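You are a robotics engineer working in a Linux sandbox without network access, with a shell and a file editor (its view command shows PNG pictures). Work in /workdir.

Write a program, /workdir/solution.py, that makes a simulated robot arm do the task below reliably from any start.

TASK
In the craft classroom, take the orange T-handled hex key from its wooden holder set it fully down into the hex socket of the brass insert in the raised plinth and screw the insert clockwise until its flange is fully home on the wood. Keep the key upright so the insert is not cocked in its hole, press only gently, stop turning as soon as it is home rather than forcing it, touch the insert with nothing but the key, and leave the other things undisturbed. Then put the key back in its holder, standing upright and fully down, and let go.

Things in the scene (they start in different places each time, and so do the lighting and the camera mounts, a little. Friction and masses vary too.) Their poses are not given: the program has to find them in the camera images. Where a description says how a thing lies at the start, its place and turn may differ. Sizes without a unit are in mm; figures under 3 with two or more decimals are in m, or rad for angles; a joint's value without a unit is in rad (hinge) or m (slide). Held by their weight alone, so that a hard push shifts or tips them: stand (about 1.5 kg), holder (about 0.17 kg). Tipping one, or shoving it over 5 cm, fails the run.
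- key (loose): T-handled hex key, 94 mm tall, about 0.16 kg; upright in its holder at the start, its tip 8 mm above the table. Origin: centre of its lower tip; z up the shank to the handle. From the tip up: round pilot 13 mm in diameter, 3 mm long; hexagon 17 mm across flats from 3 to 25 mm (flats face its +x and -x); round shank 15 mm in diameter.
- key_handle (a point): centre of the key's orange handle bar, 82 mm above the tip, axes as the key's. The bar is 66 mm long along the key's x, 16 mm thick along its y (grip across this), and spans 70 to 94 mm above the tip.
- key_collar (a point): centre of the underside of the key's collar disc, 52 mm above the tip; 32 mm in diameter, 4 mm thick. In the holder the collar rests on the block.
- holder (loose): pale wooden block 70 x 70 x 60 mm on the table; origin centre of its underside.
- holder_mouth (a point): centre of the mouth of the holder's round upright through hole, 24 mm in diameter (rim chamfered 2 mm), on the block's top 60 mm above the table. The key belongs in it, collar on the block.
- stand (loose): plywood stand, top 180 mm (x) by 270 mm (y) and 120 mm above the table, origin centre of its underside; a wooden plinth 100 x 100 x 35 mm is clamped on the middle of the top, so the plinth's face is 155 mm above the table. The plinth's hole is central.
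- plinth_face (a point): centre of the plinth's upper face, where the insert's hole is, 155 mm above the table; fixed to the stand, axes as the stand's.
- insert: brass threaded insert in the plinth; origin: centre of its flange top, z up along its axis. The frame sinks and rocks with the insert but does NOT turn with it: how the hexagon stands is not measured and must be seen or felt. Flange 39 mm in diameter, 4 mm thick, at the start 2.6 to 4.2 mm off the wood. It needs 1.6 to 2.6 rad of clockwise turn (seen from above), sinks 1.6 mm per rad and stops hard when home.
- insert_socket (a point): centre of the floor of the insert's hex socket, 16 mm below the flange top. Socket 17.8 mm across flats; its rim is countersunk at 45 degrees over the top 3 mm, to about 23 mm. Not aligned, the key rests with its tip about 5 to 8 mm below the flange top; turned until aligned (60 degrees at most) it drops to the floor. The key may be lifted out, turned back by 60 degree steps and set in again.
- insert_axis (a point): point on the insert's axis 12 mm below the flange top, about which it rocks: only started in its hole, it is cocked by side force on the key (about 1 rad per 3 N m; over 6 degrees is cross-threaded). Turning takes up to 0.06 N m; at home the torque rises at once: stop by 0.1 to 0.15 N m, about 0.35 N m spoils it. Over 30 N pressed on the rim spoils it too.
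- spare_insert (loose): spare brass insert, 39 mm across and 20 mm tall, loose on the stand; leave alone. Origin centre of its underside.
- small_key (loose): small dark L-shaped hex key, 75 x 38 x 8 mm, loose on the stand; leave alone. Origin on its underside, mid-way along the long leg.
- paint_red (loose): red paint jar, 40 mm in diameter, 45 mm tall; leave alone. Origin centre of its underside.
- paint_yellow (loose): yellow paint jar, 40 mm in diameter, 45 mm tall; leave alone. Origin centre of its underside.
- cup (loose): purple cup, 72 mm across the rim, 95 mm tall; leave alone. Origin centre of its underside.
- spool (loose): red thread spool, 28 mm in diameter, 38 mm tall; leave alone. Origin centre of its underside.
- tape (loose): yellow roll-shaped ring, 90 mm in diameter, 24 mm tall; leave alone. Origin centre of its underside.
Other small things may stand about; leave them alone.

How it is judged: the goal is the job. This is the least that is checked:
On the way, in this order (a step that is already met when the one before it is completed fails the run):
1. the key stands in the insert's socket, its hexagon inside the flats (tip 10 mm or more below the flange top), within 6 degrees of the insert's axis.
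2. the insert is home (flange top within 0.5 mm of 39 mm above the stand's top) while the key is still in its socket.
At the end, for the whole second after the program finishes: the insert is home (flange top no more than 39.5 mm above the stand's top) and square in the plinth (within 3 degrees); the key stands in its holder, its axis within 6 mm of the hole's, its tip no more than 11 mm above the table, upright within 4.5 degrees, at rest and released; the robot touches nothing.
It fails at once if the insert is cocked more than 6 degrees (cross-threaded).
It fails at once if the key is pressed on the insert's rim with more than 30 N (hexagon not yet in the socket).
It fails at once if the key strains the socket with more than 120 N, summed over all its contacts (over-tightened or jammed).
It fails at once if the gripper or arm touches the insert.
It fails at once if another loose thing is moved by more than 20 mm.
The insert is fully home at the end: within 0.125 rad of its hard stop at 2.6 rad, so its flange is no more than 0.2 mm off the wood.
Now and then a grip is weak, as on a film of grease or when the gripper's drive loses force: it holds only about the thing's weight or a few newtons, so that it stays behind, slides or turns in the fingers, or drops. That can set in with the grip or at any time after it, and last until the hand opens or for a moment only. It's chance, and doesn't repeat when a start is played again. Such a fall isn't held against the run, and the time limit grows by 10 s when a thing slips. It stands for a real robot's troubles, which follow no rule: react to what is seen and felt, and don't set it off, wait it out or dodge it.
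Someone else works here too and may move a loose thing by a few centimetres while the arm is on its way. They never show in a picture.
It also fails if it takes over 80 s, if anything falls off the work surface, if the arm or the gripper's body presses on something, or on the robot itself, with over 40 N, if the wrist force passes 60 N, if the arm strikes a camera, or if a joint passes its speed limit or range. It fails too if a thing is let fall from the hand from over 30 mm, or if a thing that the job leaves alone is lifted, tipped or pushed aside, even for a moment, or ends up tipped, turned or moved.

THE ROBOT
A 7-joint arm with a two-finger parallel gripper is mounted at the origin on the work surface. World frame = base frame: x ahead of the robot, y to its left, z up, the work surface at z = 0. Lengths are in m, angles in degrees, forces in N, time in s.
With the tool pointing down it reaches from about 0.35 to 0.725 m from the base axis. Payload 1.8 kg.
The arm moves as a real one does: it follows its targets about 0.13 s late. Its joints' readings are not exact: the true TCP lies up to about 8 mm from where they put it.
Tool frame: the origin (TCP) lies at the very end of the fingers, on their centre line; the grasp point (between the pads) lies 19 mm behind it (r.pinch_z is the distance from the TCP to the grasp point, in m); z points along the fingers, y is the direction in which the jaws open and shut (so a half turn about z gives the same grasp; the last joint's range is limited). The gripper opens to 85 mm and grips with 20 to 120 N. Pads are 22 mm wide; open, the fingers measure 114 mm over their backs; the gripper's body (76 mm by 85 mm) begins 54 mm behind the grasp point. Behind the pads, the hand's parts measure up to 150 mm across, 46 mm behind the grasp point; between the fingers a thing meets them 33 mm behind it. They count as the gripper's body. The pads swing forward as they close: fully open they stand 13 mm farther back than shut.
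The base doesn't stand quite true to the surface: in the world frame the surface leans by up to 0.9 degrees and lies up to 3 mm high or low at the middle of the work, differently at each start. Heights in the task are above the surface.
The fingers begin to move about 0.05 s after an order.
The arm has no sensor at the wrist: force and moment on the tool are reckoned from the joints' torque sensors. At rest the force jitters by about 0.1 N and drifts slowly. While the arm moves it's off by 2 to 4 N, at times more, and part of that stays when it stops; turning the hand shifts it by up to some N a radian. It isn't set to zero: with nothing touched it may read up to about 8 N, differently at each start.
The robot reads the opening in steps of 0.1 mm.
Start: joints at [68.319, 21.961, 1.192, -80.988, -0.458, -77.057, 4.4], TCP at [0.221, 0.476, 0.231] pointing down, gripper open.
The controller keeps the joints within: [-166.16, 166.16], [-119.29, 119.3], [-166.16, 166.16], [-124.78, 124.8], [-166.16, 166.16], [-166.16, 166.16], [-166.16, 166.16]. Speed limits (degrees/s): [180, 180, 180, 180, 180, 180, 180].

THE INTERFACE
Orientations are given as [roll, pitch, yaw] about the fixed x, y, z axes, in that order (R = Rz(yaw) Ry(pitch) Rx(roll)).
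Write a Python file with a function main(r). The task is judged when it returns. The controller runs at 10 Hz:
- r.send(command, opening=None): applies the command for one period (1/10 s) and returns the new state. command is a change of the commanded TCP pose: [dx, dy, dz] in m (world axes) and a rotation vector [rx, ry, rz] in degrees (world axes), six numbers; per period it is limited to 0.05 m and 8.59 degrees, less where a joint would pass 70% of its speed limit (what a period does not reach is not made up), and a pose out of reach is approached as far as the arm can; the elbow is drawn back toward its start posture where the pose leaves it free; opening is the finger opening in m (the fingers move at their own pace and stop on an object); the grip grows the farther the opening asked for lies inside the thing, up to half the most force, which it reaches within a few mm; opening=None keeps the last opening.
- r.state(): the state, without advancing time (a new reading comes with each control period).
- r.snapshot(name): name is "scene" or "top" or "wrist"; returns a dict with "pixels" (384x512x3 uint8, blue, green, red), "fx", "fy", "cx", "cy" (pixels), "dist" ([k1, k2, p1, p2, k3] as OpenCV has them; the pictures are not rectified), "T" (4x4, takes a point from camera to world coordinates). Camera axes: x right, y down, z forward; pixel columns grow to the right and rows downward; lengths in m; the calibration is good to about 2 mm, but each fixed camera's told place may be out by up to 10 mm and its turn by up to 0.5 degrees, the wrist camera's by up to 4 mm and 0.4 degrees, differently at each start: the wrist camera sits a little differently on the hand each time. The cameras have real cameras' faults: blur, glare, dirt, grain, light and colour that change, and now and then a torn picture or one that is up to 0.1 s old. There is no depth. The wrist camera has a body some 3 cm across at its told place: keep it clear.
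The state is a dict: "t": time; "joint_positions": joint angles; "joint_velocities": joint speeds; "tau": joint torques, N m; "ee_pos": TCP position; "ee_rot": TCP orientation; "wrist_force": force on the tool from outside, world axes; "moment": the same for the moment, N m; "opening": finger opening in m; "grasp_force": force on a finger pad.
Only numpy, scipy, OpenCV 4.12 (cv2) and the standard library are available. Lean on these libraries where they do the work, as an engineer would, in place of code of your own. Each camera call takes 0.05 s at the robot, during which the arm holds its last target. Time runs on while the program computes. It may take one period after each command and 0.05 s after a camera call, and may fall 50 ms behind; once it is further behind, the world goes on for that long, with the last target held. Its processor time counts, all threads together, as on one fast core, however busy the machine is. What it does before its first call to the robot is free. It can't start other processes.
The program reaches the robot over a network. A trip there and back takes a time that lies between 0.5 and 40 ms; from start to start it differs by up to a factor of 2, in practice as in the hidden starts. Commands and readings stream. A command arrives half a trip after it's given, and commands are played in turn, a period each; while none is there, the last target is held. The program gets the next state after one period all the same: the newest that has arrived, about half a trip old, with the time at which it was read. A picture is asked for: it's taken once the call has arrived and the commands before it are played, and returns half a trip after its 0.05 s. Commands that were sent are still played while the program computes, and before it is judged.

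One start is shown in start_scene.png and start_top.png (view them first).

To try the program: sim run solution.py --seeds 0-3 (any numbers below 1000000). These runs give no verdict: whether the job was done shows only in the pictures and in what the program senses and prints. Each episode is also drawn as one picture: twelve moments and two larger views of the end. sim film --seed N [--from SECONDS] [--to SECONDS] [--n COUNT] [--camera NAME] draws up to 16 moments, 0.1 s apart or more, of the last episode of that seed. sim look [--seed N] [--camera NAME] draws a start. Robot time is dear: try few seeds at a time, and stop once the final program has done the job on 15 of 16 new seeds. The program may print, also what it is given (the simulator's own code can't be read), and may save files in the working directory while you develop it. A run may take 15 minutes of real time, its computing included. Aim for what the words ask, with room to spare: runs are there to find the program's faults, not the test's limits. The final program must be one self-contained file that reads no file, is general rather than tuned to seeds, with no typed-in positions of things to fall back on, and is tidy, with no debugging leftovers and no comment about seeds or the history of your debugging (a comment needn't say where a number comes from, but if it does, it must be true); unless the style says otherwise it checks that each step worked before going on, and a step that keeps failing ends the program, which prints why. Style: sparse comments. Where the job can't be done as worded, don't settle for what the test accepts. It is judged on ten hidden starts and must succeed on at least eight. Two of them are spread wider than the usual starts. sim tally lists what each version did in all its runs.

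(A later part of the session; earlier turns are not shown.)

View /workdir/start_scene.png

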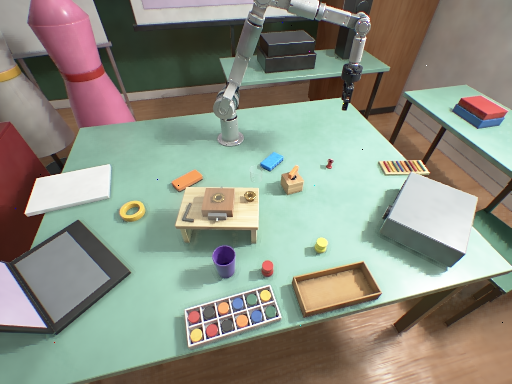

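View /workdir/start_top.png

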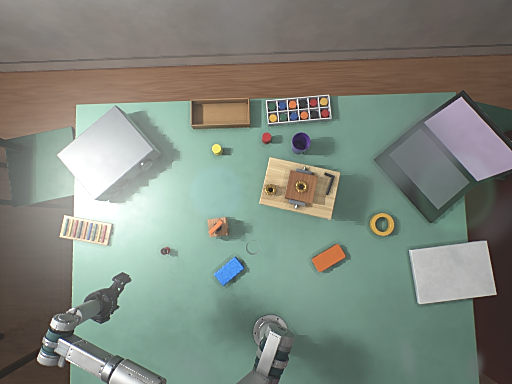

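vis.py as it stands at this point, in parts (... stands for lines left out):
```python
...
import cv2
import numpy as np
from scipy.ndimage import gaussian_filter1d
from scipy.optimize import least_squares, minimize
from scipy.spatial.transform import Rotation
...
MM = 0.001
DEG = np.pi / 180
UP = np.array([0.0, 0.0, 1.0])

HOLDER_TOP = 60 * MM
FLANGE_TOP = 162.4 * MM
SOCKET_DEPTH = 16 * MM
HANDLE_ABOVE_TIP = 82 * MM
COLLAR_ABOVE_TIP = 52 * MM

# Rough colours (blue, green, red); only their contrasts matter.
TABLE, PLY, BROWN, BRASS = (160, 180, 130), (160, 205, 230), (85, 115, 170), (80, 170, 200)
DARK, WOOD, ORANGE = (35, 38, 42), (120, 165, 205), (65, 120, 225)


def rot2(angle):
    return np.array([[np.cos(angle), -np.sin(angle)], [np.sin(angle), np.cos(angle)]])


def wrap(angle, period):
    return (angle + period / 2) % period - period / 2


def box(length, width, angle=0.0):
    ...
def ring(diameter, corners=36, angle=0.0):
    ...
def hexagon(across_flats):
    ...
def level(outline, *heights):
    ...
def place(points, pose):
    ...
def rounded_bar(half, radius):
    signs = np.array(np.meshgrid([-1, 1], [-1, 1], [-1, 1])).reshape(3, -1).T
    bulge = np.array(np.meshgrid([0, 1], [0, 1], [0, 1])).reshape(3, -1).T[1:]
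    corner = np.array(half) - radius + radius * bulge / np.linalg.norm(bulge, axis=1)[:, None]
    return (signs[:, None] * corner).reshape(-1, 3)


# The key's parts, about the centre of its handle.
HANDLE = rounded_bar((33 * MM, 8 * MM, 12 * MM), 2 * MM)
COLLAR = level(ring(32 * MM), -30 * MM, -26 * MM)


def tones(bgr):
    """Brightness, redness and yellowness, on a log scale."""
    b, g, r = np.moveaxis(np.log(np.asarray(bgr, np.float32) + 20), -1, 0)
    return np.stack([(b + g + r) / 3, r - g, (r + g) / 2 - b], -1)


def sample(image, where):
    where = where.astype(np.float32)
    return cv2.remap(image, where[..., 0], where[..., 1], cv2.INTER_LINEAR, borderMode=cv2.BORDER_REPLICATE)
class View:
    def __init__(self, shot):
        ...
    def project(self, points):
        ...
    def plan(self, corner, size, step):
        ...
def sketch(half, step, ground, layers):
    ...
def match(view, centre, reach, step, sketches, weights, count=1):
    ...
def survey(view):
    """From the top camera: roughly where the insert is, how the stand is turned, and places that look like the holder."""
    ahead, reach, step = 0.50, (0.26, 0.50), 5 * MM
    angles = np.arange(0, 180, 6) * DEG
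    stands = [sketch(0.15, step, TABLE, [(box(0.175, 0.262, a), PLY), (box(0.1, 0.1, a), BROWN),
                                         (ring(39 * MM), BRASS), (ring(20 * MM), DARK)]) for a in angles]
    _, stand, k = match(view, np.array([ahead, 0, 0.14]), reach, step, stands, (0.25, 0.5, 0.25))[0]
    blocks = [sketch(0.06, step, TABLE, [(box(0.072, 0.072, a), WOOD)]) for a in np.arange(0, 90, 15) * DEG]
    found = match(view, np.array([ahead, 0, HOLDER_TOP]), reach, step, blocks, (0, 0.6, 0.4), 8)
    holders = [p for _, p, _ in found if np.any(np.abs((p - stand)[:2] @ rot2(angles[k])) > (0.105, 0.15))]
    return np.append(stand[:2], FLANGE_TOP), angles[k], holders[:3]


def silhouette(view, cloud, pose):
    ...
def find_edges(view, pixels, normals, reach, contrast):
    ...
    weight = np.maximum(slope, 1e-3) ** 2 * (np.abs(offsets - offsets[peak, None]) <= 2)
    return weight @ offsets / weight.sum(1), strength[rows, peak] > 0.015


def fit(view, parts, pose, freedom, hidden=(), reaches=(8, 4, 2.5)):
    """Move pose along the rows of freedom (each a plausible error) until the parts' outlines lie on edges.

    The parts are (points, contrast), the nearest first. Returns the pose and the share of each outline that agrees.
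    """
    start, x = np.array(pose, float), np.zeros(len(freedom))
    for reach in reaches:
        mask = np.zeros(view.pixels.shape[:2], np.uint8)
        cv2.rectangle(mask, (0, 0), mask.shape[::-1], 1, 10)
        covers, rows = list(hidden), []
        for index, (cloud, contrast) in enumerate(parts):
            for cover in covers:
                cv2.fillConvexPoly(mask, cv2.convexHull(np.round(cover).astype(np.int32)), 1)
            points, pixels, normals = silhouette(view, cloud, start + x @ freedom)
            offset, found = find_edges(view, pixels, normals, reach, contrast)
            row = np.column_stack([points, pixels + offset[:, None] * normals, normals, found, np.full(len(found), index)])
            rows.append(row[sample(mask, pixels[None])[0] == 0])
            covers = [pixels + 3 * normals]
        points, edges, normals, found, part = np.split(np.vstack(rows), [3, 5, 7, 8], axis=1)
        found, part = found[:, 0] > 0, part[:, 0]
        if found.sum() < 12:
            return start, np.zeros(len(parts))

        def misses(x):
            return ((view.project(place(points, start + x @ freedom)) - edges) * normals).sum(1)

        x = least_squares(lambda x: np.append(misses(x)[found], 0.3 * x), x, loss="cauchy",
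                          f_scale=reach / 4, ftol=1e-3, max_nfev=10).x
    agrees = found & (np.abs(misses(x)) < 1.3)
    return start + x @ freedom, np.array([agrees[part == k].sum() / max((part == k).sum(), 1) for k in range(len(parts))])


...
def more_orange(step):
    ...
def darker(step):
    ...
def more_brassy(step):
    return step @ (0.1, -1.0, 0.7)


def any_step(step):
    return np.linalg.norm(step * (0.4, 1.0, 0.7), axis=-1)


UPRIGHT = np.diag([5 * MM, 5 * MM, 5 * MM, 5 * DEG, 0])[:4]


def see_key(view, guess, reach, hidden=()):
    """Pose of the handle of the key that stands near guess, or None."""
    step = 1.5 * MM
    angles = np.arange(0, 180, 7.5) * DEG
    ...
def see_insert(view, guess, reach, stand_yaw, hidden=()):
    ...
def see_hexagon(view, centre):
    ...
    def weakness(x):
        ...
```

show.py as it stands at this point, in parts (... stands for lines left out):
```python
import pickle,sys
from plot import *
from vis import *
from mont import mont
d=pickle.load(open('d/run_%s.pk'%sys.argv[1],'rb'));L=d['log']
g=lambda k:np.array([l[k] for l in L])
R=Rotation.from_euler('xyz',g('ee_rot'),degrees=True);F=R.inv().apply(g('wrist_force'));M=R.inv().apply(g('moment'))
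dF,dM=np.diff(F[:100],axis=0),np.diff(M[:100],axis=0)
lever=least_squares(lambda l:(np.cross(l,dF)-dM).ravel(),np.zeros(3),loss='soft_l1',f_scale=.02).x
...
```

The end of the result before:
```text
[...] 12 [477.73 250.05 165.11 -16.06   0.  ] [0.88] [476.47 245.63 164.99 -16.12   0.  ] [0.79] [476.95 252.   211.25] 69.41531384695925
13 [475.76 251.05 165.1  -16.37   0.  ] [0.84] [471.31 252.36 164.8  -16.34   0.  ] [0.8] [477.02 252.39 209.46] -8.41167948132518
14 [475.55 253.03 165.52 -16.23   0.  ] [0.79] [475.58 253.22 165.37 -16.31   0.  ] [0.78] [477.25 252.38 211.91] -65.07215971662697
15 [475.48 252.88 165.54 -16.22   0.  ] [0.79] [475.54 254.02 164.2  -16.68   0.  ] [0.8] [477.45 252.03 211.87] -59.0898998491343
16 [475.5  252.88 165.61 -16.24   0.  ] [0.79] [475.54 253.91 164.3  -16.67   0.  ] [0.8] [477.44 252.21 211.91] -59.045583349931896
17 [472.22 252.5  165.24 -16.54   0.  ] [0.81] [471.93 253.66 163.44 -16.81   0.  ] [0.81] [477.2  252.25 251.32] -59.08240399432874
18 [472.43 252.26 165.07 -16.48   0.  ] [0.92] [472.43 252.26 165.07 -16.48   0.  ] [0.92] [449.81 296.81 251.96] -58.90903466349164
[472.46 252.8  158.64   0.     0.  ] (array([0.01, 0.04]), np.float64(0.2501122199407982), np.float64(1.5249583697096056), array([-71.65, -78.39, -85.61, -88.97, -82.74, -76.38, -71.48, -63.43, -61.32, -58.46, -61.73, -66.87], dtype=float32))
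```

```bash
cd /workdir; python3 - <<'E'
s=open('vis.py').read()
s=s[:s.index("UPRIGHT = np.diag")]
s=s.replace("12 * MM), 2 * MM)","12 * MM), 3.3 * MM)")
s=s.replace('''COLLAR = level(ring(32 * MM), -30 * MM, -26 * MM)
''','''COLLAR = level(ring(32 * MM), -30 * MM, -26 * MM)
BIT = level(ring(20 * MM), -HANDLE_ABOVE_TIP, -57 * MM)
# The holder about its mouth; the plinth's face and the knurled flange about the flange top.
BLOCK = level(box(70 * MM, 70 * MM), 0, -HOLDER_TOP)
PLINTH = level(box(100 * MM, 100 * MM), 155 * MM - FLANGE_TOP)
''')
s=s.replace("COLLAR_ABOVE_TIP = 52 * MM\n","""COLLAR_ABOVE_TIP = 52 * MM
HANDLE_ABOVE_COLLAR = HANDLE_ABOVE_TIP - COLLAR_ABOVE_TIP
SINK_PER_RAD = 1.6 * MM
LEAST_TURN, MOST_TURN = 1.6, 2.6

OPEN, LOOSE, SHUT = 32 * MM, 17.5 * MM, 0.0
BITE = 18 * MM  # how far the fingertips reach below the handle's centre
CLEAR_HEIGHT = 185 * MM
MOST_REACH = 0.715
""")
s=s.replace("Returns the pose and the share of each outline that agrees.","Returns the pose and how much of the outline agrees, 0 to 1.")
s=s.replace("return start, np.zeros(len(parts))","return start, 0.0")
s=s.replace("""    return start + x @ freedom, np.array([agrees[part == k].sum() / max((part == k).sum(), 1) for k in range(len(parts))])
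""","""    side = np.where(part == 0, np.round(np.arctan2(*normals.T) / (90 * DEG)) % 4, 3 + part)
    sides, counts = np.unique(side, return_counts=True)
    return start + x @ freedom, np.average([agrees[side == k].mean() for k in sides], weights=np.minimum(counts, 8))
""")
s=s.replace("roughly where the insert is, how the stand is turned, and places that look like the holder","roughly where the insert is, and the places that look most like the holder").replace("FLANGE_TOP), angles[k], holders","FLANGE_TOP), holders")
s+='''FREEDOM = np.diag([5 * MM, 5 * MM, 5 * MM, 5 * DEG, 2 * DEG])
KEY = [(HANDLE, more_orange), (COLLAR, darker)]


def best_fit(view, parts, starts, freedom, hidden, reaches, enough=0.88):
    best = np.array(starts[0]), 0.0
    for start in starts:
        best = max(best, fit(view, parts, start, freedom, hidden, reaches), key=lambda result: result[1])
        if best[1] > enough:
            break
    return best


def see_holder(view, guess, hidden):
    step, angles = 2.5 * MM, np.arange(0, 90, 7.5) * DEG
    blocks = [sketch(60 * MM, step, TABLE, [(box(70 * MM, 70 * MM, a), WOOD)]) for a in angles]
    _, centre, k = match(view, guess[:3], 70 * MM, step, blocks, (0, 0.7, 0.3))[0]
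    starts = [[*centre, angles[k] + a * DEG, 0] for a in (0, 15, -15)] + [guess]
    return best_fit(view, [(BLOCK, more_orange)], starts, FREEDOM[:4], hidden, (14, 8, 4, 2.5))


def see_key(view, holder, hidden):
    step, angles = 1.5 * MM, np.arange(0, 180, 7.5) * DEG
    above = holder[:3] + HANDLE_ABOVE_COLLAR * UP
    bars = [sketch(36 * MM, step, WOOD, [(ring(32 * MM), DARK), (box(68 * MM, 19 * MM, a), ORANGE)]) for a in angles]
    _, centre, k = match(view, above, 6 * MM, step, bars, (0, 0.4, 0.6))[0]
    starts = [[*centre, angles[k], 0]] + [[*above, angles[k] + a, 0] for a in angles[::3]]
    return best_fit(view, KEY, starts, FREEDOM[:4], hidden, (7, 4, 2.5), 0.8)


def see_plinth(view, guess, hidden):
    step, angles = 2 * MM, np.arange(0, 90, 6) * DEG
    plinths = [sketch(66 * MM, step, PLY, [(box(0.1, 0.1, a), BROWN), (ring(41 * MM), BRASS), (ring(20 * MM), DARK)])
               for a in angles]
    _, centre, k = match(view, guess[:3], 66 * MM, step, plinths, (0.3, 0.5, 0.2))[0]
    starts = [[*centre, angles[k], 0], guess]
    return best_fit(view, [(PLINTH, any_step)], starts, FREEDOM[:4], hidden, (7, 4, 2.5))


def see_socket(view, centre):
    """Yaw of a flat of the socket: where its three hexagonal edges lie best on the picture's."""
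    share = np.linspace(0.12, 0.88, 7)[:, None, None]
    inner, outer = [], []
    for across, z in ((23.6 * MM, 0), (17.8 * MM, -3 * MM), (17.8 * MM, -SOCKET_DEPTH)):
        for edges, grow in ((inner, -1.2 * MM), (outer, 1.2 * MM)):
            corners = level(hexagon(across + grow), z)
            edges.append((corners * share + np.roll(corners, 1, 0) * (1 - share)).transpose(1, 0, 2))
    points = np.array([inner, outer])

    def weakness(x):
        pose = np.array([*(centre[:2] + x[:2] * MM), centre[2], x[2] * 5 * DEG, 0])
        seen = sample(view.pixels, view.project(place(points.reshape(-1, 3), pose))[None]).reshape(points.shape)
        return -np.linalg.norm((seen[0] - seen[1]).mean(2), axis=-1).mean()

    x = min((np.array([0.0, 0.0, k]) for k in range(12)), key=weakness)
    options = {"initial_simplex": np.vstack([x, x + 0.6 * np.eye(3)]), "xatol": 0.05, "fatol": 0.1}
    return minimize(weakness, x, method="Nelder-Mead", options=options).x[2] * 5 * DEG


class Chart:
    """Places of things and the wrist camera's mounting error, estimated together from all sightings."""

    def __init__(self):
        self.sightings, self.index = [], {}
        self.solution, self.cost = np.zeros(6), 0.0

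    @staticmethod
    def mount_effect(view, point):
        axes = view.T[:3, :3]
        return np.hstack([axes, np.cross(axes.T, point - view.T[:3, 3]).T])

    def corrected(self, view, pose):
        return pose + np.append(self.mount_effect(view, pose[:3]) @ self.solution[:6], (0, 0))

    def apparent(self, view, pose):
        return 2 * pose - self.corrected(view, pose)

    @staticmethod
    def solve(sightings):
        unknowns = np.eye(9 + 3 * max(s[0] for s in sightings))
        A, b = [unknowns[:3] / (2.5 * MM), unknowns[3:6] / (0.25 * DEG)], [np.zeros(6)]
        for k, point, effect, weight in sightings:
            A.append(weight @ (unknowns[6 + 3 * k:9 + 3 * k] - effect @ unknowns[:6]))
            b.append(weight @ point)
        A, b = np.vstack(A), np.concatenate(b)
        solution = np.linalg.lstsq(A, b, rcond=None)[0]
        return solution, np.sum((A @ solution - b) ** 2)

    def add(self, name, view, pose):
        """The thing's pose with this sighting counted; one that does not fit the earlier ones means it was moved."""
        ray = pose[:3] - view.T[:3, 3]
        along = np.outer(ray, ray) / (ray @ ray)
        across = np.eye(3) - along
        sighting = pose[:3], self.mount_effect(view, pose[:3]), (across / 0.002 + along / 0.008) / np.linalg.norm(ray)
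        k = self.index.get(name)
        if k is not None:
            jump = across @ (self.corrected(view, pose)[:3] - self.solution[6 + 3 * k:9 + 3 * k])
            if np.linalg.norm(jump) > 13 * MM or self.solve(self.sightings + [(k, *sighting)])[1] > self.cost + 50:
                k = None
        if k is None:
            k = self.index[name] = len(self.solution) // 3 - 2
        self.sightings.append((k, *sighting))
        self.solution, self.cost = self.solve(self.sightings)
        return np.append(self.solution[6 + 3 * k:9 + 3 * k], pose[3:])

    def forget(self, *names):
        for name in names:
            self.index.pop(name, None)


def bearing(pos):
    return np.arctan2(pos[1], pos[0])


def attitude(pose):
    return Rotation.from_euler("ZY", pose[3:])


def raised(pose, height):
    return pose + [0, 0, height, 0, 0]


def within(frame, pose):
    return np.append(attitude(frame).inv().apply(pose[:3] - frame[:3]), pose[3:] - frame[3:])


def carried(frame, pose):
    return np.append(place(pose[:3], frame), pose[3:] + frame[3:])


class Arm:
    """Poses are x, y, z, yaw and pitch, with pitch 0 for the tool pointing down."""

    def __init__(self, robot):
        self.robot = robot
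        self.target = np.zeros(5)
        self.free_wrenches = []
        # The arm settles on its commanded pose only once it has been told to move.
        self.step(raised(self.target, 0.5 * MM))
        self.wait(10)
        self.target = self.pose * [1, 1, 1, 1, 0]

    @property
    def pose(self):
        _, pitch, yaw = np.array(self.state["ee_rot"]) * DEG
        return np.array([*self.state["ee_pos"], self.target[3] + wrap(yaw - self.target[3], 2 * np.pi), pitch])

    @property
    def force(self):
        return np.array(self.state["wrist_force"])

    def wrench(self):
        tool = Rotation.from_euler("xyz", self.state["ee_rot"], degrees=True)
        return tool.inv().apply([self.state["wrist_force"], self.state["moment"]])

    def error_lever(self):
        """The reading's error acts like a force at a fixed point of the tool; find that point from free motion."""
        force, moment = np.diff(self.free_wrenches, axis=0).transpose(1, 0, 2)
        return least_squares(lambda lever: (np.cross(lever, force) - moment).ravel(), np.zeros(3),
                             loss="cauchy", f_scale=0.03).x

    def step(self, target, opening=None):
        turn = (attitude(target) * attitude(self.target).inv()).as_rotvec(degrees=True)
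        self.state = self.robot.send(np.append(target[:3] - self.target[:3], turn).round(9), opening)
        self.target = np.array(target)

    def wait(self, periods, opening=None):
        for _ in range(periods):
            self.step(self.target, opening)

    def move(self, target, speed=0.4, opening=None):
        change = target - self.target
        wrist_turn = change[3] - bearing(target) + bearing(self.target)
        seconds = max(np.linalg.norm(change[:3]) / speed, np.linalg.norm(change[3:]) / (80 * DEG),
                      abs(wrist_turn) / (90 * DEG))
        shares = np.convolve(np.ones(int(10 * seconds) + 1), np.hanning(7)[1:-1])
        for share in shares / shares.sum():
            self.step(self.target + share * change, opening)
            self.free_wrenches.append(self.wrench())

    def settle(self, tolerance=1 * MM):
        for _ in range(15):
            before = self.pose
            self.wait(1)
            if max(np.linalg.norm((self.pose - self.target)[:3]), 3 * np.linalg.norm((self.pose - before)[:3])) < tolerance:
                return

    def lower(self, stages, limit=4.0):
        """Go down through the (distance, speed) stages until something bears the tool; return whether it does."""
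        free = [self.force[2]] * 3
        for distance, speed in stages:
            count = int(np.ceil(10 * distance / speed))
            for _ in range(count):
                self.step(raised(self.target, -distance / count))
                zero = np.median(free[-20:])
                free.append(self.force[2])
                if self.force[2] - zero > limit:
                    self.wait(2)
                    if self.force[2] - zero > limit:
                        return True
        return False

    def relax(self):
        self.step(raised(self.target, max(self.pose[2] - self.target[2], 0)))


class Trouble(Exception):
    pass


class Dropped(Trouble):
    pass


class Job:
    def __init__(self, robot):
        self.robot, self.arm, self.chart = robot, Arm(robot), Chart()
        self.holder = self.insert = self.key = None
        # The held key's pose in the hand: as best known, and as the camera saw it then.
        self.held = self.held_as_seen = None
        self.turned = 0.0

    def run(self):
        self.find_things()
        self.take_key()
        self.seat_key()
        self.screw_home()
        self.draw_key()
        self.stow_key()

    def picture(self):
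        view = View(self.robot.snapshot("wrist"))
        hand, gap = self.arm.pose, self.arm.state["opening"] / 2
        pad = level(box(24 * MM, 9 * MM) + (0, gap + 4.5 * MM), 1 * MM, 38 * MM)
        links = np.vstack([level(box(26 * MM, 18 * MM) + (0, gap + 12 * MM), 18 * MM),
                           level(box(42 * MM, 75 * MM) + (0, gap + 42 * MM), 45 * MM, 75 * MM)])
        return view, [view.project(place(part * (1, side, 1), hand)) for part in (pad, links) for side in (1, -1)]

    def sight(self, name, see, guess):
        for _ in range(3):
            view, hidden = self.picture()
            if self.held is not None:
                hidden.append(view.project(place(1.1 * np.vstack([HANDLE, COLLAR, BIT]), self.held_key())))
            pose, agreement = see(view, self.chart.apparent(view, guess), hidden)
            if agreement > 0.6:
                return self.chart.add(name, view, pose), view
            self.arm.wait(1)
        raise Trouble(f"the wrist camera cannot find the {name}")

    def view_from(self, point, height, yaw, setback, opening=None):
        xy = point[:2] - rot2(yaw) @ (setback, 0)
        self.arm.move(np.array([*xy * min(1, MOST_REACH / np.linalg.norm(xy)), height, yaw, 0]), opening=opening)
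        self.arm.settle(2 * MM)

    def sight_key(self):
        self.holder, _ = self.sight("holder", see_holder, self.holder)
        self.key, _ = self.sight("key", see_key, self.holder)
        self.key[3] = self.arm.target[3] + wrap(self.key[3] - self.arm.target[3], np.pi)

    def key_between_fingers(self, expected):
        """The key's pose in the hand's frame, searched for around the expected one."""
        slips = [(0, 0), (-4, 0), (4, 0), (-9, 0), (9, 0), (0, 8), (0, -8), (-15, 0), (15, 0), (-21, 0)]
        best = expected, 0.0
        for slips in (slips[:1], slips):
            view, hidden = self.picture()
            start = self.chart.apparent(view, carried(self.arm.pose, expected))
            starts = [start + [0, 0, z * MM, 0, pitch * DEG] for z, pitch in slips]
            pose, agreement = best_fit(view, KEY, starts, FREEDOM, hidden, (5, 3, 2), 0.8)
            if agreement > best[1]:
                best = within(self.arm.pose, self.chart.corrected(view, pose)), agreement
            if agreement > 0.75:
                break
        return best[0] if best[1] > 0.55 else expected

    def held_key(self):
        return carried(self.arm.pose, self.held)

    def tip(self):
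        return place(-HANDLE_ABOVE_TIP * UP, self.held_key())

    def hand_for_tip(self, point, yaw):
        pose = np.array([*point + HANDLE_ABOVE_TIP * UP, yaw, -self.held[4]])
        return np.append(place(-self.held[:3], pose), pose[3:])

    def slipped(self):
        """Whether the key has moved in the fingers; if so, its pose in the hand is brought up to date."""
        if self.arm.state["opening"] < 8 * MM:
            raise Dropped("the key has slipped out of the hand")
        changes = []
        for _ in range(2):
            change = self.key_between_fingers(self.held_as_seen) - self.held_as_seen
            if np.linalg.norm(change[:3]) < 2.5 * MM and abs(change[4]) < 3.5 * DEG:
                return False
            changes.append(change)
        change = np.mean(changes, axis=0)
        print(f"the key has slipped {np.linalg.norm(change[:3]) / MM:.0f} mm in the fingers")
        self.held_as_seen = self.held_as_seen + change
        self.held = self.held + change * [1, 0, 1, 0, abs(change[4]) > 3.5 * DEG]
        return True

    def grip_and_test(self, key, lift, speed):
        """Grip the standing key and lift it a little. If the grip is poor, set it down again and let go."""
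        arm = self.arm
        arm.wait(2, LOOSE)
        arm.wait(3, SHUT)
        self.held = within(arm.pose * [1, 1, 1, 1, 0], key) * [1, 0, 1, 0, 1]
        self.held_as_seen = self.key_between_fingers(self.held)
        gripped = arm.target
        if arm.state["grasp_force"] > 35:
            arm.move(raised(gripped, lift), speed)
            arm.wait(2)
            if arm.state["grasp_force"] > 35 and 12 * MM < arm.state["opening"] < LOOSE and not self.slipped():
                return True
            arm.lower([(lift, 12 * MM)])
        print("poor grip on the key: gripping again")
        self.let_go()
        return False

    def let_go(self):
        self.arm.relax()
        self.arm.wait(1, LOOSE)
        self.arm.wait(3, OPEN)
        self.held = None

    def find_things(self):
        shots = [self.robot.snapshot("top") for _ in range(3)]
        insert, holders = survey(View(dict(shots[0], pixels=np.median([s["pixels"] for s in shots], axis=0))))
        self.insert = np.append(insert, (0, 0))
        for holder in holders:
            self.holder = np.append(holder, (0, 0))
            for wrist in (90 * DEG, 30 * DEG):
                self.view_from(self.holder, 0.21, bearing(holder) - wrist, 30 * MM)
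                try:
                    return self.sight_key()
                except Trouble:
                    self.chart.forget("holder")
        raise Trouble("no holder with the key in it was found")

    def take_key(self):
        arm = self.arm
        yaw = bearing(self.key) + 65 * DEG
        yaw += wrap(self.key[3] - yaw, np.pi)
        # Seeing the unmoved holder from two sides is what fixes the camera's place on the hand.
        first = self.chart.index["holder"]
        self.view_from(self.key, 0.20, yaw, 30 * MM, OPEN)
        self.sight_key()
        if self.chart.index["holder"] != first:
            self.view_from(self.key, 0.20, yaw - 80 * DEG, 30 * MM)
            self.sight_key()
            self.key[3] = yaw + wrap(self.key[3] - yaw, np.pi)
        for _ in range(6):
            self.hover(raised(self.key, 30 * MM))
            self.sight_key()
            if np.linalg.norm((self.key - arm.target)[:2]) > 5 * MM:
                continue
            arm.move(raised(self.key, -BITE), 0.1)
            arm.settle()
            if self.grip_and_test(self.key, 20 * MM, 0.1):
                return
            arm.move(raised(self.key, 30 * MM), 0.1)
            self.chart.forget("holder", "key")
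        raise Trouble("the key could not be lifted from its holder")

    def hover(self, pose):
        """Come to a pose beside the stand from straight above."""
        arm = self.arm
        if np.linalg.norm((pose - arm.target)[:2]) > 8 * MM:
            height = max(arm.target[2], pose[2] + 60 * MM)
            if height > arm.target[2]:
                arm.move(raised(arm.target, height - arm.target[2]), 0.2)
            arm.move(raised(pose, height - pose[2]))
        arm.move(pose, 0.2)
        arm.settle(2 * MM)

    def lift_clear(self):
        rise = CLEAR_HEIGHT - self.tip()[2]
        self.arm.move(raised(self.arm.target, rise + self.arm.pose[2] - self.arm.target[2]), 0.2)
        self.arm.wait(2)
        if self.slipped():
            self.arm.move(raised(self.arm.target, CLEAR_HEIGHT - self.tip()[2]), 0.1)

    def sight_socket(self):
        self.slipped()
        self.insert, view = self.sight("plinth", see_plinth, self.insert)
        return see_socket(view, self.chart.apparent(view, self.insert)[:3])

    def depth(self):
        return self.insert[2] - self.tip()[2]

    def seat_key(self):
        arm = self.arm
        for _ in range(4):
            self.lift_clear()
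            # Start with the wrist wound back, so that the whole turn fits in its range.
            yaw = bearing(self.insert) + 95 * DEG
            self.view_from(self.insert, arm.target[2], yaw, 55 * MM)
            yaw += wrap(self.sight_socket() - yaw, 60 * DEG)
            self.view_from(self.insert, arm.target[2], yaw, 30 * MM)
            yaw += wrap(self.sight_socket() - yaw, 60 * DEG)
            arm.move(self.hand_for_tip(self.insert[:3] + 7 * MM * UP, yaw), 0.08)
            arm.settle()
            aimed_at = self.insert
            self.insert, _ = self.sight("plinth", see_plinth, self.insert)
            if np.linalg.norm((self.insert - aimed_at)[:2]) > 3 * MM:
                continue
            if self.slipped():
                arm.move(self.hand_for_tip(self.insert[:3] + 7 * MM * UP, yaw), 0.05)
            arm.step(self.hand_for_tip(self.insert[:3] + 6 * MM * UP, yaw))
            if self.feel_into_socket():
                print(f"key seated {self.depth() / MM:.1f} mm deep")
                return
            print(f"the key stopped {self.depth() / MM:.1f} mm deep: trying again")
            arm.move(raised(arm.target, max(self.depth(), 0) + 4 * MM), 15 * MM)
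        raise Trouble("the key would not go into the socket")

    def feel_into_socket(self):
        arm = self.arm
        zero = arm.force
        borne = arm.lower([(SOCKET_DEPTH + 5 * MM - self.depth(), 7 * MM)])
        self.slipped()
        if borne and 1.5 * MM < self.depth() < 13 * MM:
            # Caught on the countersink: turn under a light press, yielding sideways, until the flats meet.
            for turn in [1.5 * DEG] * 7 + [-1.5 * DEG] * 42:
                push = arm.force - zero
                feed = np.clip(push[2] - 4, -3, 2) * 0.2 * MM
                arm.step(arm.target + [*0.2 * (arm.pose - arm.target)[:2], feed, turn, 0])
                self.turned -= turn
                if self.depth() > 13 * MM:
                    borne = arm.lower([(8 * MM, 7 * MM)], 4 - min(push[2], 3))
                    break
            self.slipped()
        return self.depth() > 13 * MM

    def turn_until_firm(self, lever):
        """Turn clockwise with the handle loose between the pads, so that the hand cannot cock the insert."""
        arm = self.arm

        def torque():
            force, moment = arm.wrench()
            return (np.cross(lever, force) - moment)[2]

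        arm.wait(3, LOOSE)
        rest = []
        for _ in range(4):
            arm.wait(1)
            rest.append(torque())
        angles, pads, torques = [self.turned], [arm.state["grasp_force"]], [0.0]

        def pad_rise(over):
            return pads[-1] - np.interp(self.turned - over, angles, pads)

        while self.turned < MOST_TURN + 1.5 and arm.state["joint_positions"][6] < 162:
            turn = 1.4 * DEG if self.turned < LEAST_TURN - 0.1 else 0.8 * DEG
            if pad_rise(1.5 * DEG) > 0.5 and pads[-1] > 2.3:
                turn = 0.3 * DEG
            arm.step(arm.target - [0, 0, SINK_PER_RAD * turn, turn, 0])
            self.turned += turn
            angles.append(self.turned)
            pads.append(arm.state["grasp_force"])
            torques.append(torque() - np.mean(rest))
            felt = np.mean(torques[-3:])
            if arm.state["opening"] > LOOSE + 1.5 * MM:
                return None
            if felt > 0.18 or (pad_rise(5 * DEG) > 1.5 and (felt > 0.11 or pad_rise(6 * DEG) > 2.8) and pads[-1] > 4):
                return felt
        raise Trouble("the insert did not come home within the expected turn")

    def screw_home(self):
        arm = self.arm
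        lever = arm.error_lever()
        self.key = self.held_key()
        if arm.state["grasp_force"] < 35 or abs(self.held[2] - BITE) > 3 * MM or self.held[4]:
            self.free_key()
        arm.relax()
        for _ in range(4):
            torque = self.turn_until_firm(lever)
            home = torque is not None and self.turned > LEAST_TURN
            print(f"turned {self.turned:.2f} rad: " + (f"home at {torque:.2f} N m" if home else "gripping again"))
            arm.move(arm.target + [0, 0, 0, 9 * DEG, 0])
            self.turned -= 9 * DEG
            self.free_key()
            if home:
                return
        raise Trouble("the insert could not be turned home")

    def free_key(self):
        """Let go of the key where it stands in the socket, and centre the open fingers on its handle."""
        arm = self.arm
        expected = np.array([0, 0, BITE if self.held is None else self.held[2], 0, -arm.target[4]])
        self.let_go()
        self.key = carried(arm.pose, self.key_between_fingers(expected))
        lean = rot2(-self.key[3]) @ (self.key - self.insert)[:2] / HANDLE_ABOVE_TIP
        self.key[4] = np.clip(lean[0], -3 * DEG, 3 * DEG)
        # A little back from the handle, so that the hexagon ends up free between the socket's flats.
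        arm.move(np.array([*self.key[:3] - BITE * UP, self.key[3] + 3 * DEG, 0]), 20 * MM)

    def draw_key(self):
        arm = self.arm
        for _ in range(4):
            # Joint friction makes the hand swerve as it starts upward, so start before gripping.
            arm.move(raised(arm.target, 1.5 * MM))
            arm.wait(3)
            if self.grip_and_test(self.key, 7 * MM, 8 * MM):
                arm.move(raised(arm.target, 12 * MM), 15 * MM)
                return
            self.free_key()
        raise Trouble("the key could not be drawn from the socket")

    def stow_key(self):
        arm = self.arm
        self.chart.forget("holder", "key")
        for _ in range(4):
            self.lift_clear()
            yaw = bearing(self.holder) + np.clip(arm.target[3] - bearing(self.holder), -130 * DEG, 130 * DEG)
            self.view_from(self.holder, arm.target[2], yaw, 0)
            self.holder, _ = self.sight("holder", see_holder, self.holder)
            self.slipped()
            self.hover(self.hand_for_tip(self.holder[:3] + 25 * MM * UP, yaw))
            self.holder, _ = self.sight("holder", see_holder, self.holder)
            if np.linalg.norm(self.holder[:2] - self.tip()[:2]) > 6 * MM:
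                continue
            self.slipped()
            arm.move(self.hand_for_tip(self.holder[:3] + 5 * MM * UP, yaw), 0.06)
            arm.lower([(13 * MM, 12 * MM), (38 * MM, 30 * MM), (12 * MM, 8 * MM)])
            self.slipped()
            if self.holder[2] - self.tip()[2] > COLLAR_ABOVE_TIP - 5 * MM:
                self.let_go()
                arm.move(raised(arm.target, 0.11), 0.15)
                arm.settle(2 * MM)
                self.chart.forget("holder")
                self.sight_key()
                offset = (self.key - self.holder)[:3] - HANDLE_ABOVE_COLLAR * UP
                if np.linalg.norm(offset[:2]) > 5 * MM or offset[2] > 6 * MM:
                    raise Trouble("the key does not stand properly in its holder")
                return
            print("the key caught in the holder: trying again")
            arm.move(raised(arm.target, self.holder[2] - self.tip()[2] + 5 * MM), 0.05)
        raise Trouble("the key would not go back into its holder")


def main(r):
    try:
        Job(r).run()
        print("done: the insert is home and the key is back in its holder")
    except Trouble as trouble:
        print(f"stopped: {trouble}")
'''
open('solution.py','w').write(s)
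E
cat >> wrapper.py <<'E'
_add=Chart.add
def add(self,name,view,pose):
    out=_add(self,name,view,pose);NOTES.append('%s#%d raw %s est %s mount %s cost %.1f agree %.2f'%(name,self.index[name],(pose*UU).round(1),(out[:3]*1e3).round(1),(self.solution[:3]*1e3).round(1),self.cost,FITS[-1]['agree']));return out
Chart.add=add
UU=np.array([1e3,1e3,1e3,1/DEG,1/DEG]);NOTES=[]
_kb=Job.key_between_fingers
def kb(self,e):
    n=len(FITS);o=_kb(self,e);NOTES.append('  t=%.1f inhand %s %s'%(self.arm.state['t'],(o*UU).round(1),[round(float(f['agree']),2) for f in FITS[n:]]));return o
Job.key_between_fingers=kb
E
sed -i 's/fits=FITS/fits=FITS,notes=NOTES/' wrapper.py
sed -i 's/from vis import/from solution import/' show.py
python3 - <<'E'
s=open('/workdir/show.py').read()
s=s[:s.index("ims=[]")]+'''ims=[]
print('\\n'.join(d['notes']))
for s in d['shots']:
    if s['name']=='wrist' and a<=s['s']['t']<=b:
        v=View(s);im=s['pixels'].copy();fs=[f for f in d['fits'] if f['sig']==float(v.pixels[::16,::16].sum())];ag=0
        if fs:
            f=max(fs,key=lambda f:f['agree']);ag=f['agree']
            for c in f['clouds']:
                for q in silhouette(v,c,f['pose'])[1]: cv2.circle(im,tuple(np.round(q).astype(int)),0,(255,0,0),-1)
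        im=im[30:370,96:416].copy();cv2.putText(im,'%.1f %.2f %s'%(s['s']['t'],ag,s['lab'][4:40]),(2,14),0,.42,(255,0,255));ims.append(im)
if ims:cv2.imwrite('m.png',mont(ims,6))
'''
open('/workdir/show.py','w').write(s)
E
cat > go.sh <<'E'
cat solution.py wrapper.py > dev.py; sim run dev.py --seeds $1 | tee last.txt | grep -v drawn
awk '/^seed [0-9]+:/{s=$2;sub(":","",s)} /TAG/{system("mv d/run_"$2".pk d/run_"s".pk")}' last.txt
E
sh go.sh 9; python3 show.py 9
```

View /workdir/m.png

View /workdir/pl0.png

```text
seed 9: ran (52.45 s, 0.33 s of it while the program computed)
  peaks (forces smoothed over 0.04 s; joint_speed as a share of its limit): {'wrist_N': 7.16, 'joint_speed': 0.42}
  printed:
    key seated 18.6 mm deep
    turned 2.07 rad: home at 0.14 N m
    done: the insert is home and the key is back in its holder
    TAG 3fbd8c87
1 run
lever [-0.06860588 -0.06123513 -0.03304508]
holder#0 raw [577.8 108.8  55.3   3.4   0. ] est [577.8 108.8  55.3] mount [-0.  0. -0.] cost 0.0 agree 0.95
key#1 raw [578.2 111.   79.1  98.6   0. ] est [578.2 111.   79.1] mount [0. 0. 0.] cost 0.0 agree 0.90
holder#0 raw [581.4 112.7  56.6   3.6   0. ] est [579.6 110.7  56. ] mount [-1.6  1.2  0.4] cost 1.0 agree 0.94
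key#1 raw [582.3 111.2  79.4  98.8   0. ] est [580.2 111.1  80.9] mount [-1.6  0.1  0. ] cost 8.5 agree 0.94
holder#0 raw [581.5 111.7  56.5   3.4   0. ] est [579.6 110.7  55.7] mount [-1.7  0.  -0. ] cost 9.5 agree 0.92
key#1 raw [582.4 111.3  85.5  98.4   0. ] est [580.4 110.7  84.6] mount [-1.8 -0.7 -0.2] cost 20.9 agree 0.94
  t=11.7 inhand [ 0.2 -0.3 19.8  0.4  1.8] [0.98]
  t=12.6 inhand [ 0.3 -0.2 20.   0.4  1.9] [0.99]
  t=14.2 inhand [ 0.7 -0.4 20.9  0.4  2.3] [0.91]
  t=15.8 inhand [-0.  -0.2 18.9  0.2  3.2] [0.99]
plinth#2 raw [615.5 -98.9 159.1  10.    0. ] est [613.5 -99.2 159.2] mount [-1.8 -0.7 -0.2] cost 20.9 agree 0.99
  t=17.0 inhand [ 0.1 -0.2 19.2  0.2  2.7] [1.0]
plinth#2 raw [615.5 -99.1 158.5  10.1   0. ] est [613.5 -99.3 159. ] mount [-1.8 -0.7 -0.2] cost 21.0 agree 1.00
plinth#2 raw [615.4 -99.4 158.6  10.    0. ] est [613.4 -99.4 159.2] mount [-1.8 -0.8 -0.2] cost 21.4 agree 1.00
  t=18.9 inhand [-0.5 -0.2 19.4  0.1  2.3] [0.98]
  t=23.2 inhand [ 0.2 -0.1 19.7  0.1  1.3] [0.99]
  t=35.5 inhand [ 2.6 -0.5 21.4  0.5  0.7] [0.93]
  t=37.5 inhand [-0.2 -0.2 15.8  0.   1.4] [0.96]
  t=39.1 inhand [-0.3 -0.1 15.8 -0.   1.3] [0.95]
  t=41.3 inhand [-0.2 -0.1 15.8 -0.1  1.4] [0.86]
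holder#3 raw [578.3 108.2  52.8   4.2   0. ] est [578.  110.6  53.2] mount [-1.8 -0.8 -0.2] cost 21.4 agree 0.97
  t=43.3 inhand [-0.5 -0.2 15.5 -0.2  0.7] [0.84]
holder#3 raw [578.6 108.   55.    3.8   0. ] est [578.5 110.3  54.7] mount [-1.9 -0.6 -0.3] cost 22.1 agree 0.97
  t=44.8 inhand [-0.4 -0.2 15.7 -0.1  1.4] [0.9]
  t=49.0 inhand [-0.5 -0.1 15.8 -0.   1.4] [0.96]
holder#4 raw [578.9 108.   55.6   3.7   0. ] est [578.9 110.1  56. ] mount [-1.9 -0.6 -0.3] cost 22.1 agree 0.92
key#5 raw [578.8 109.2  85.1 160.5   0. ] est [579.  111.3  85.6] mount [-1.9 -0.6 -0.3] cost 22.1 agree 0.82
```

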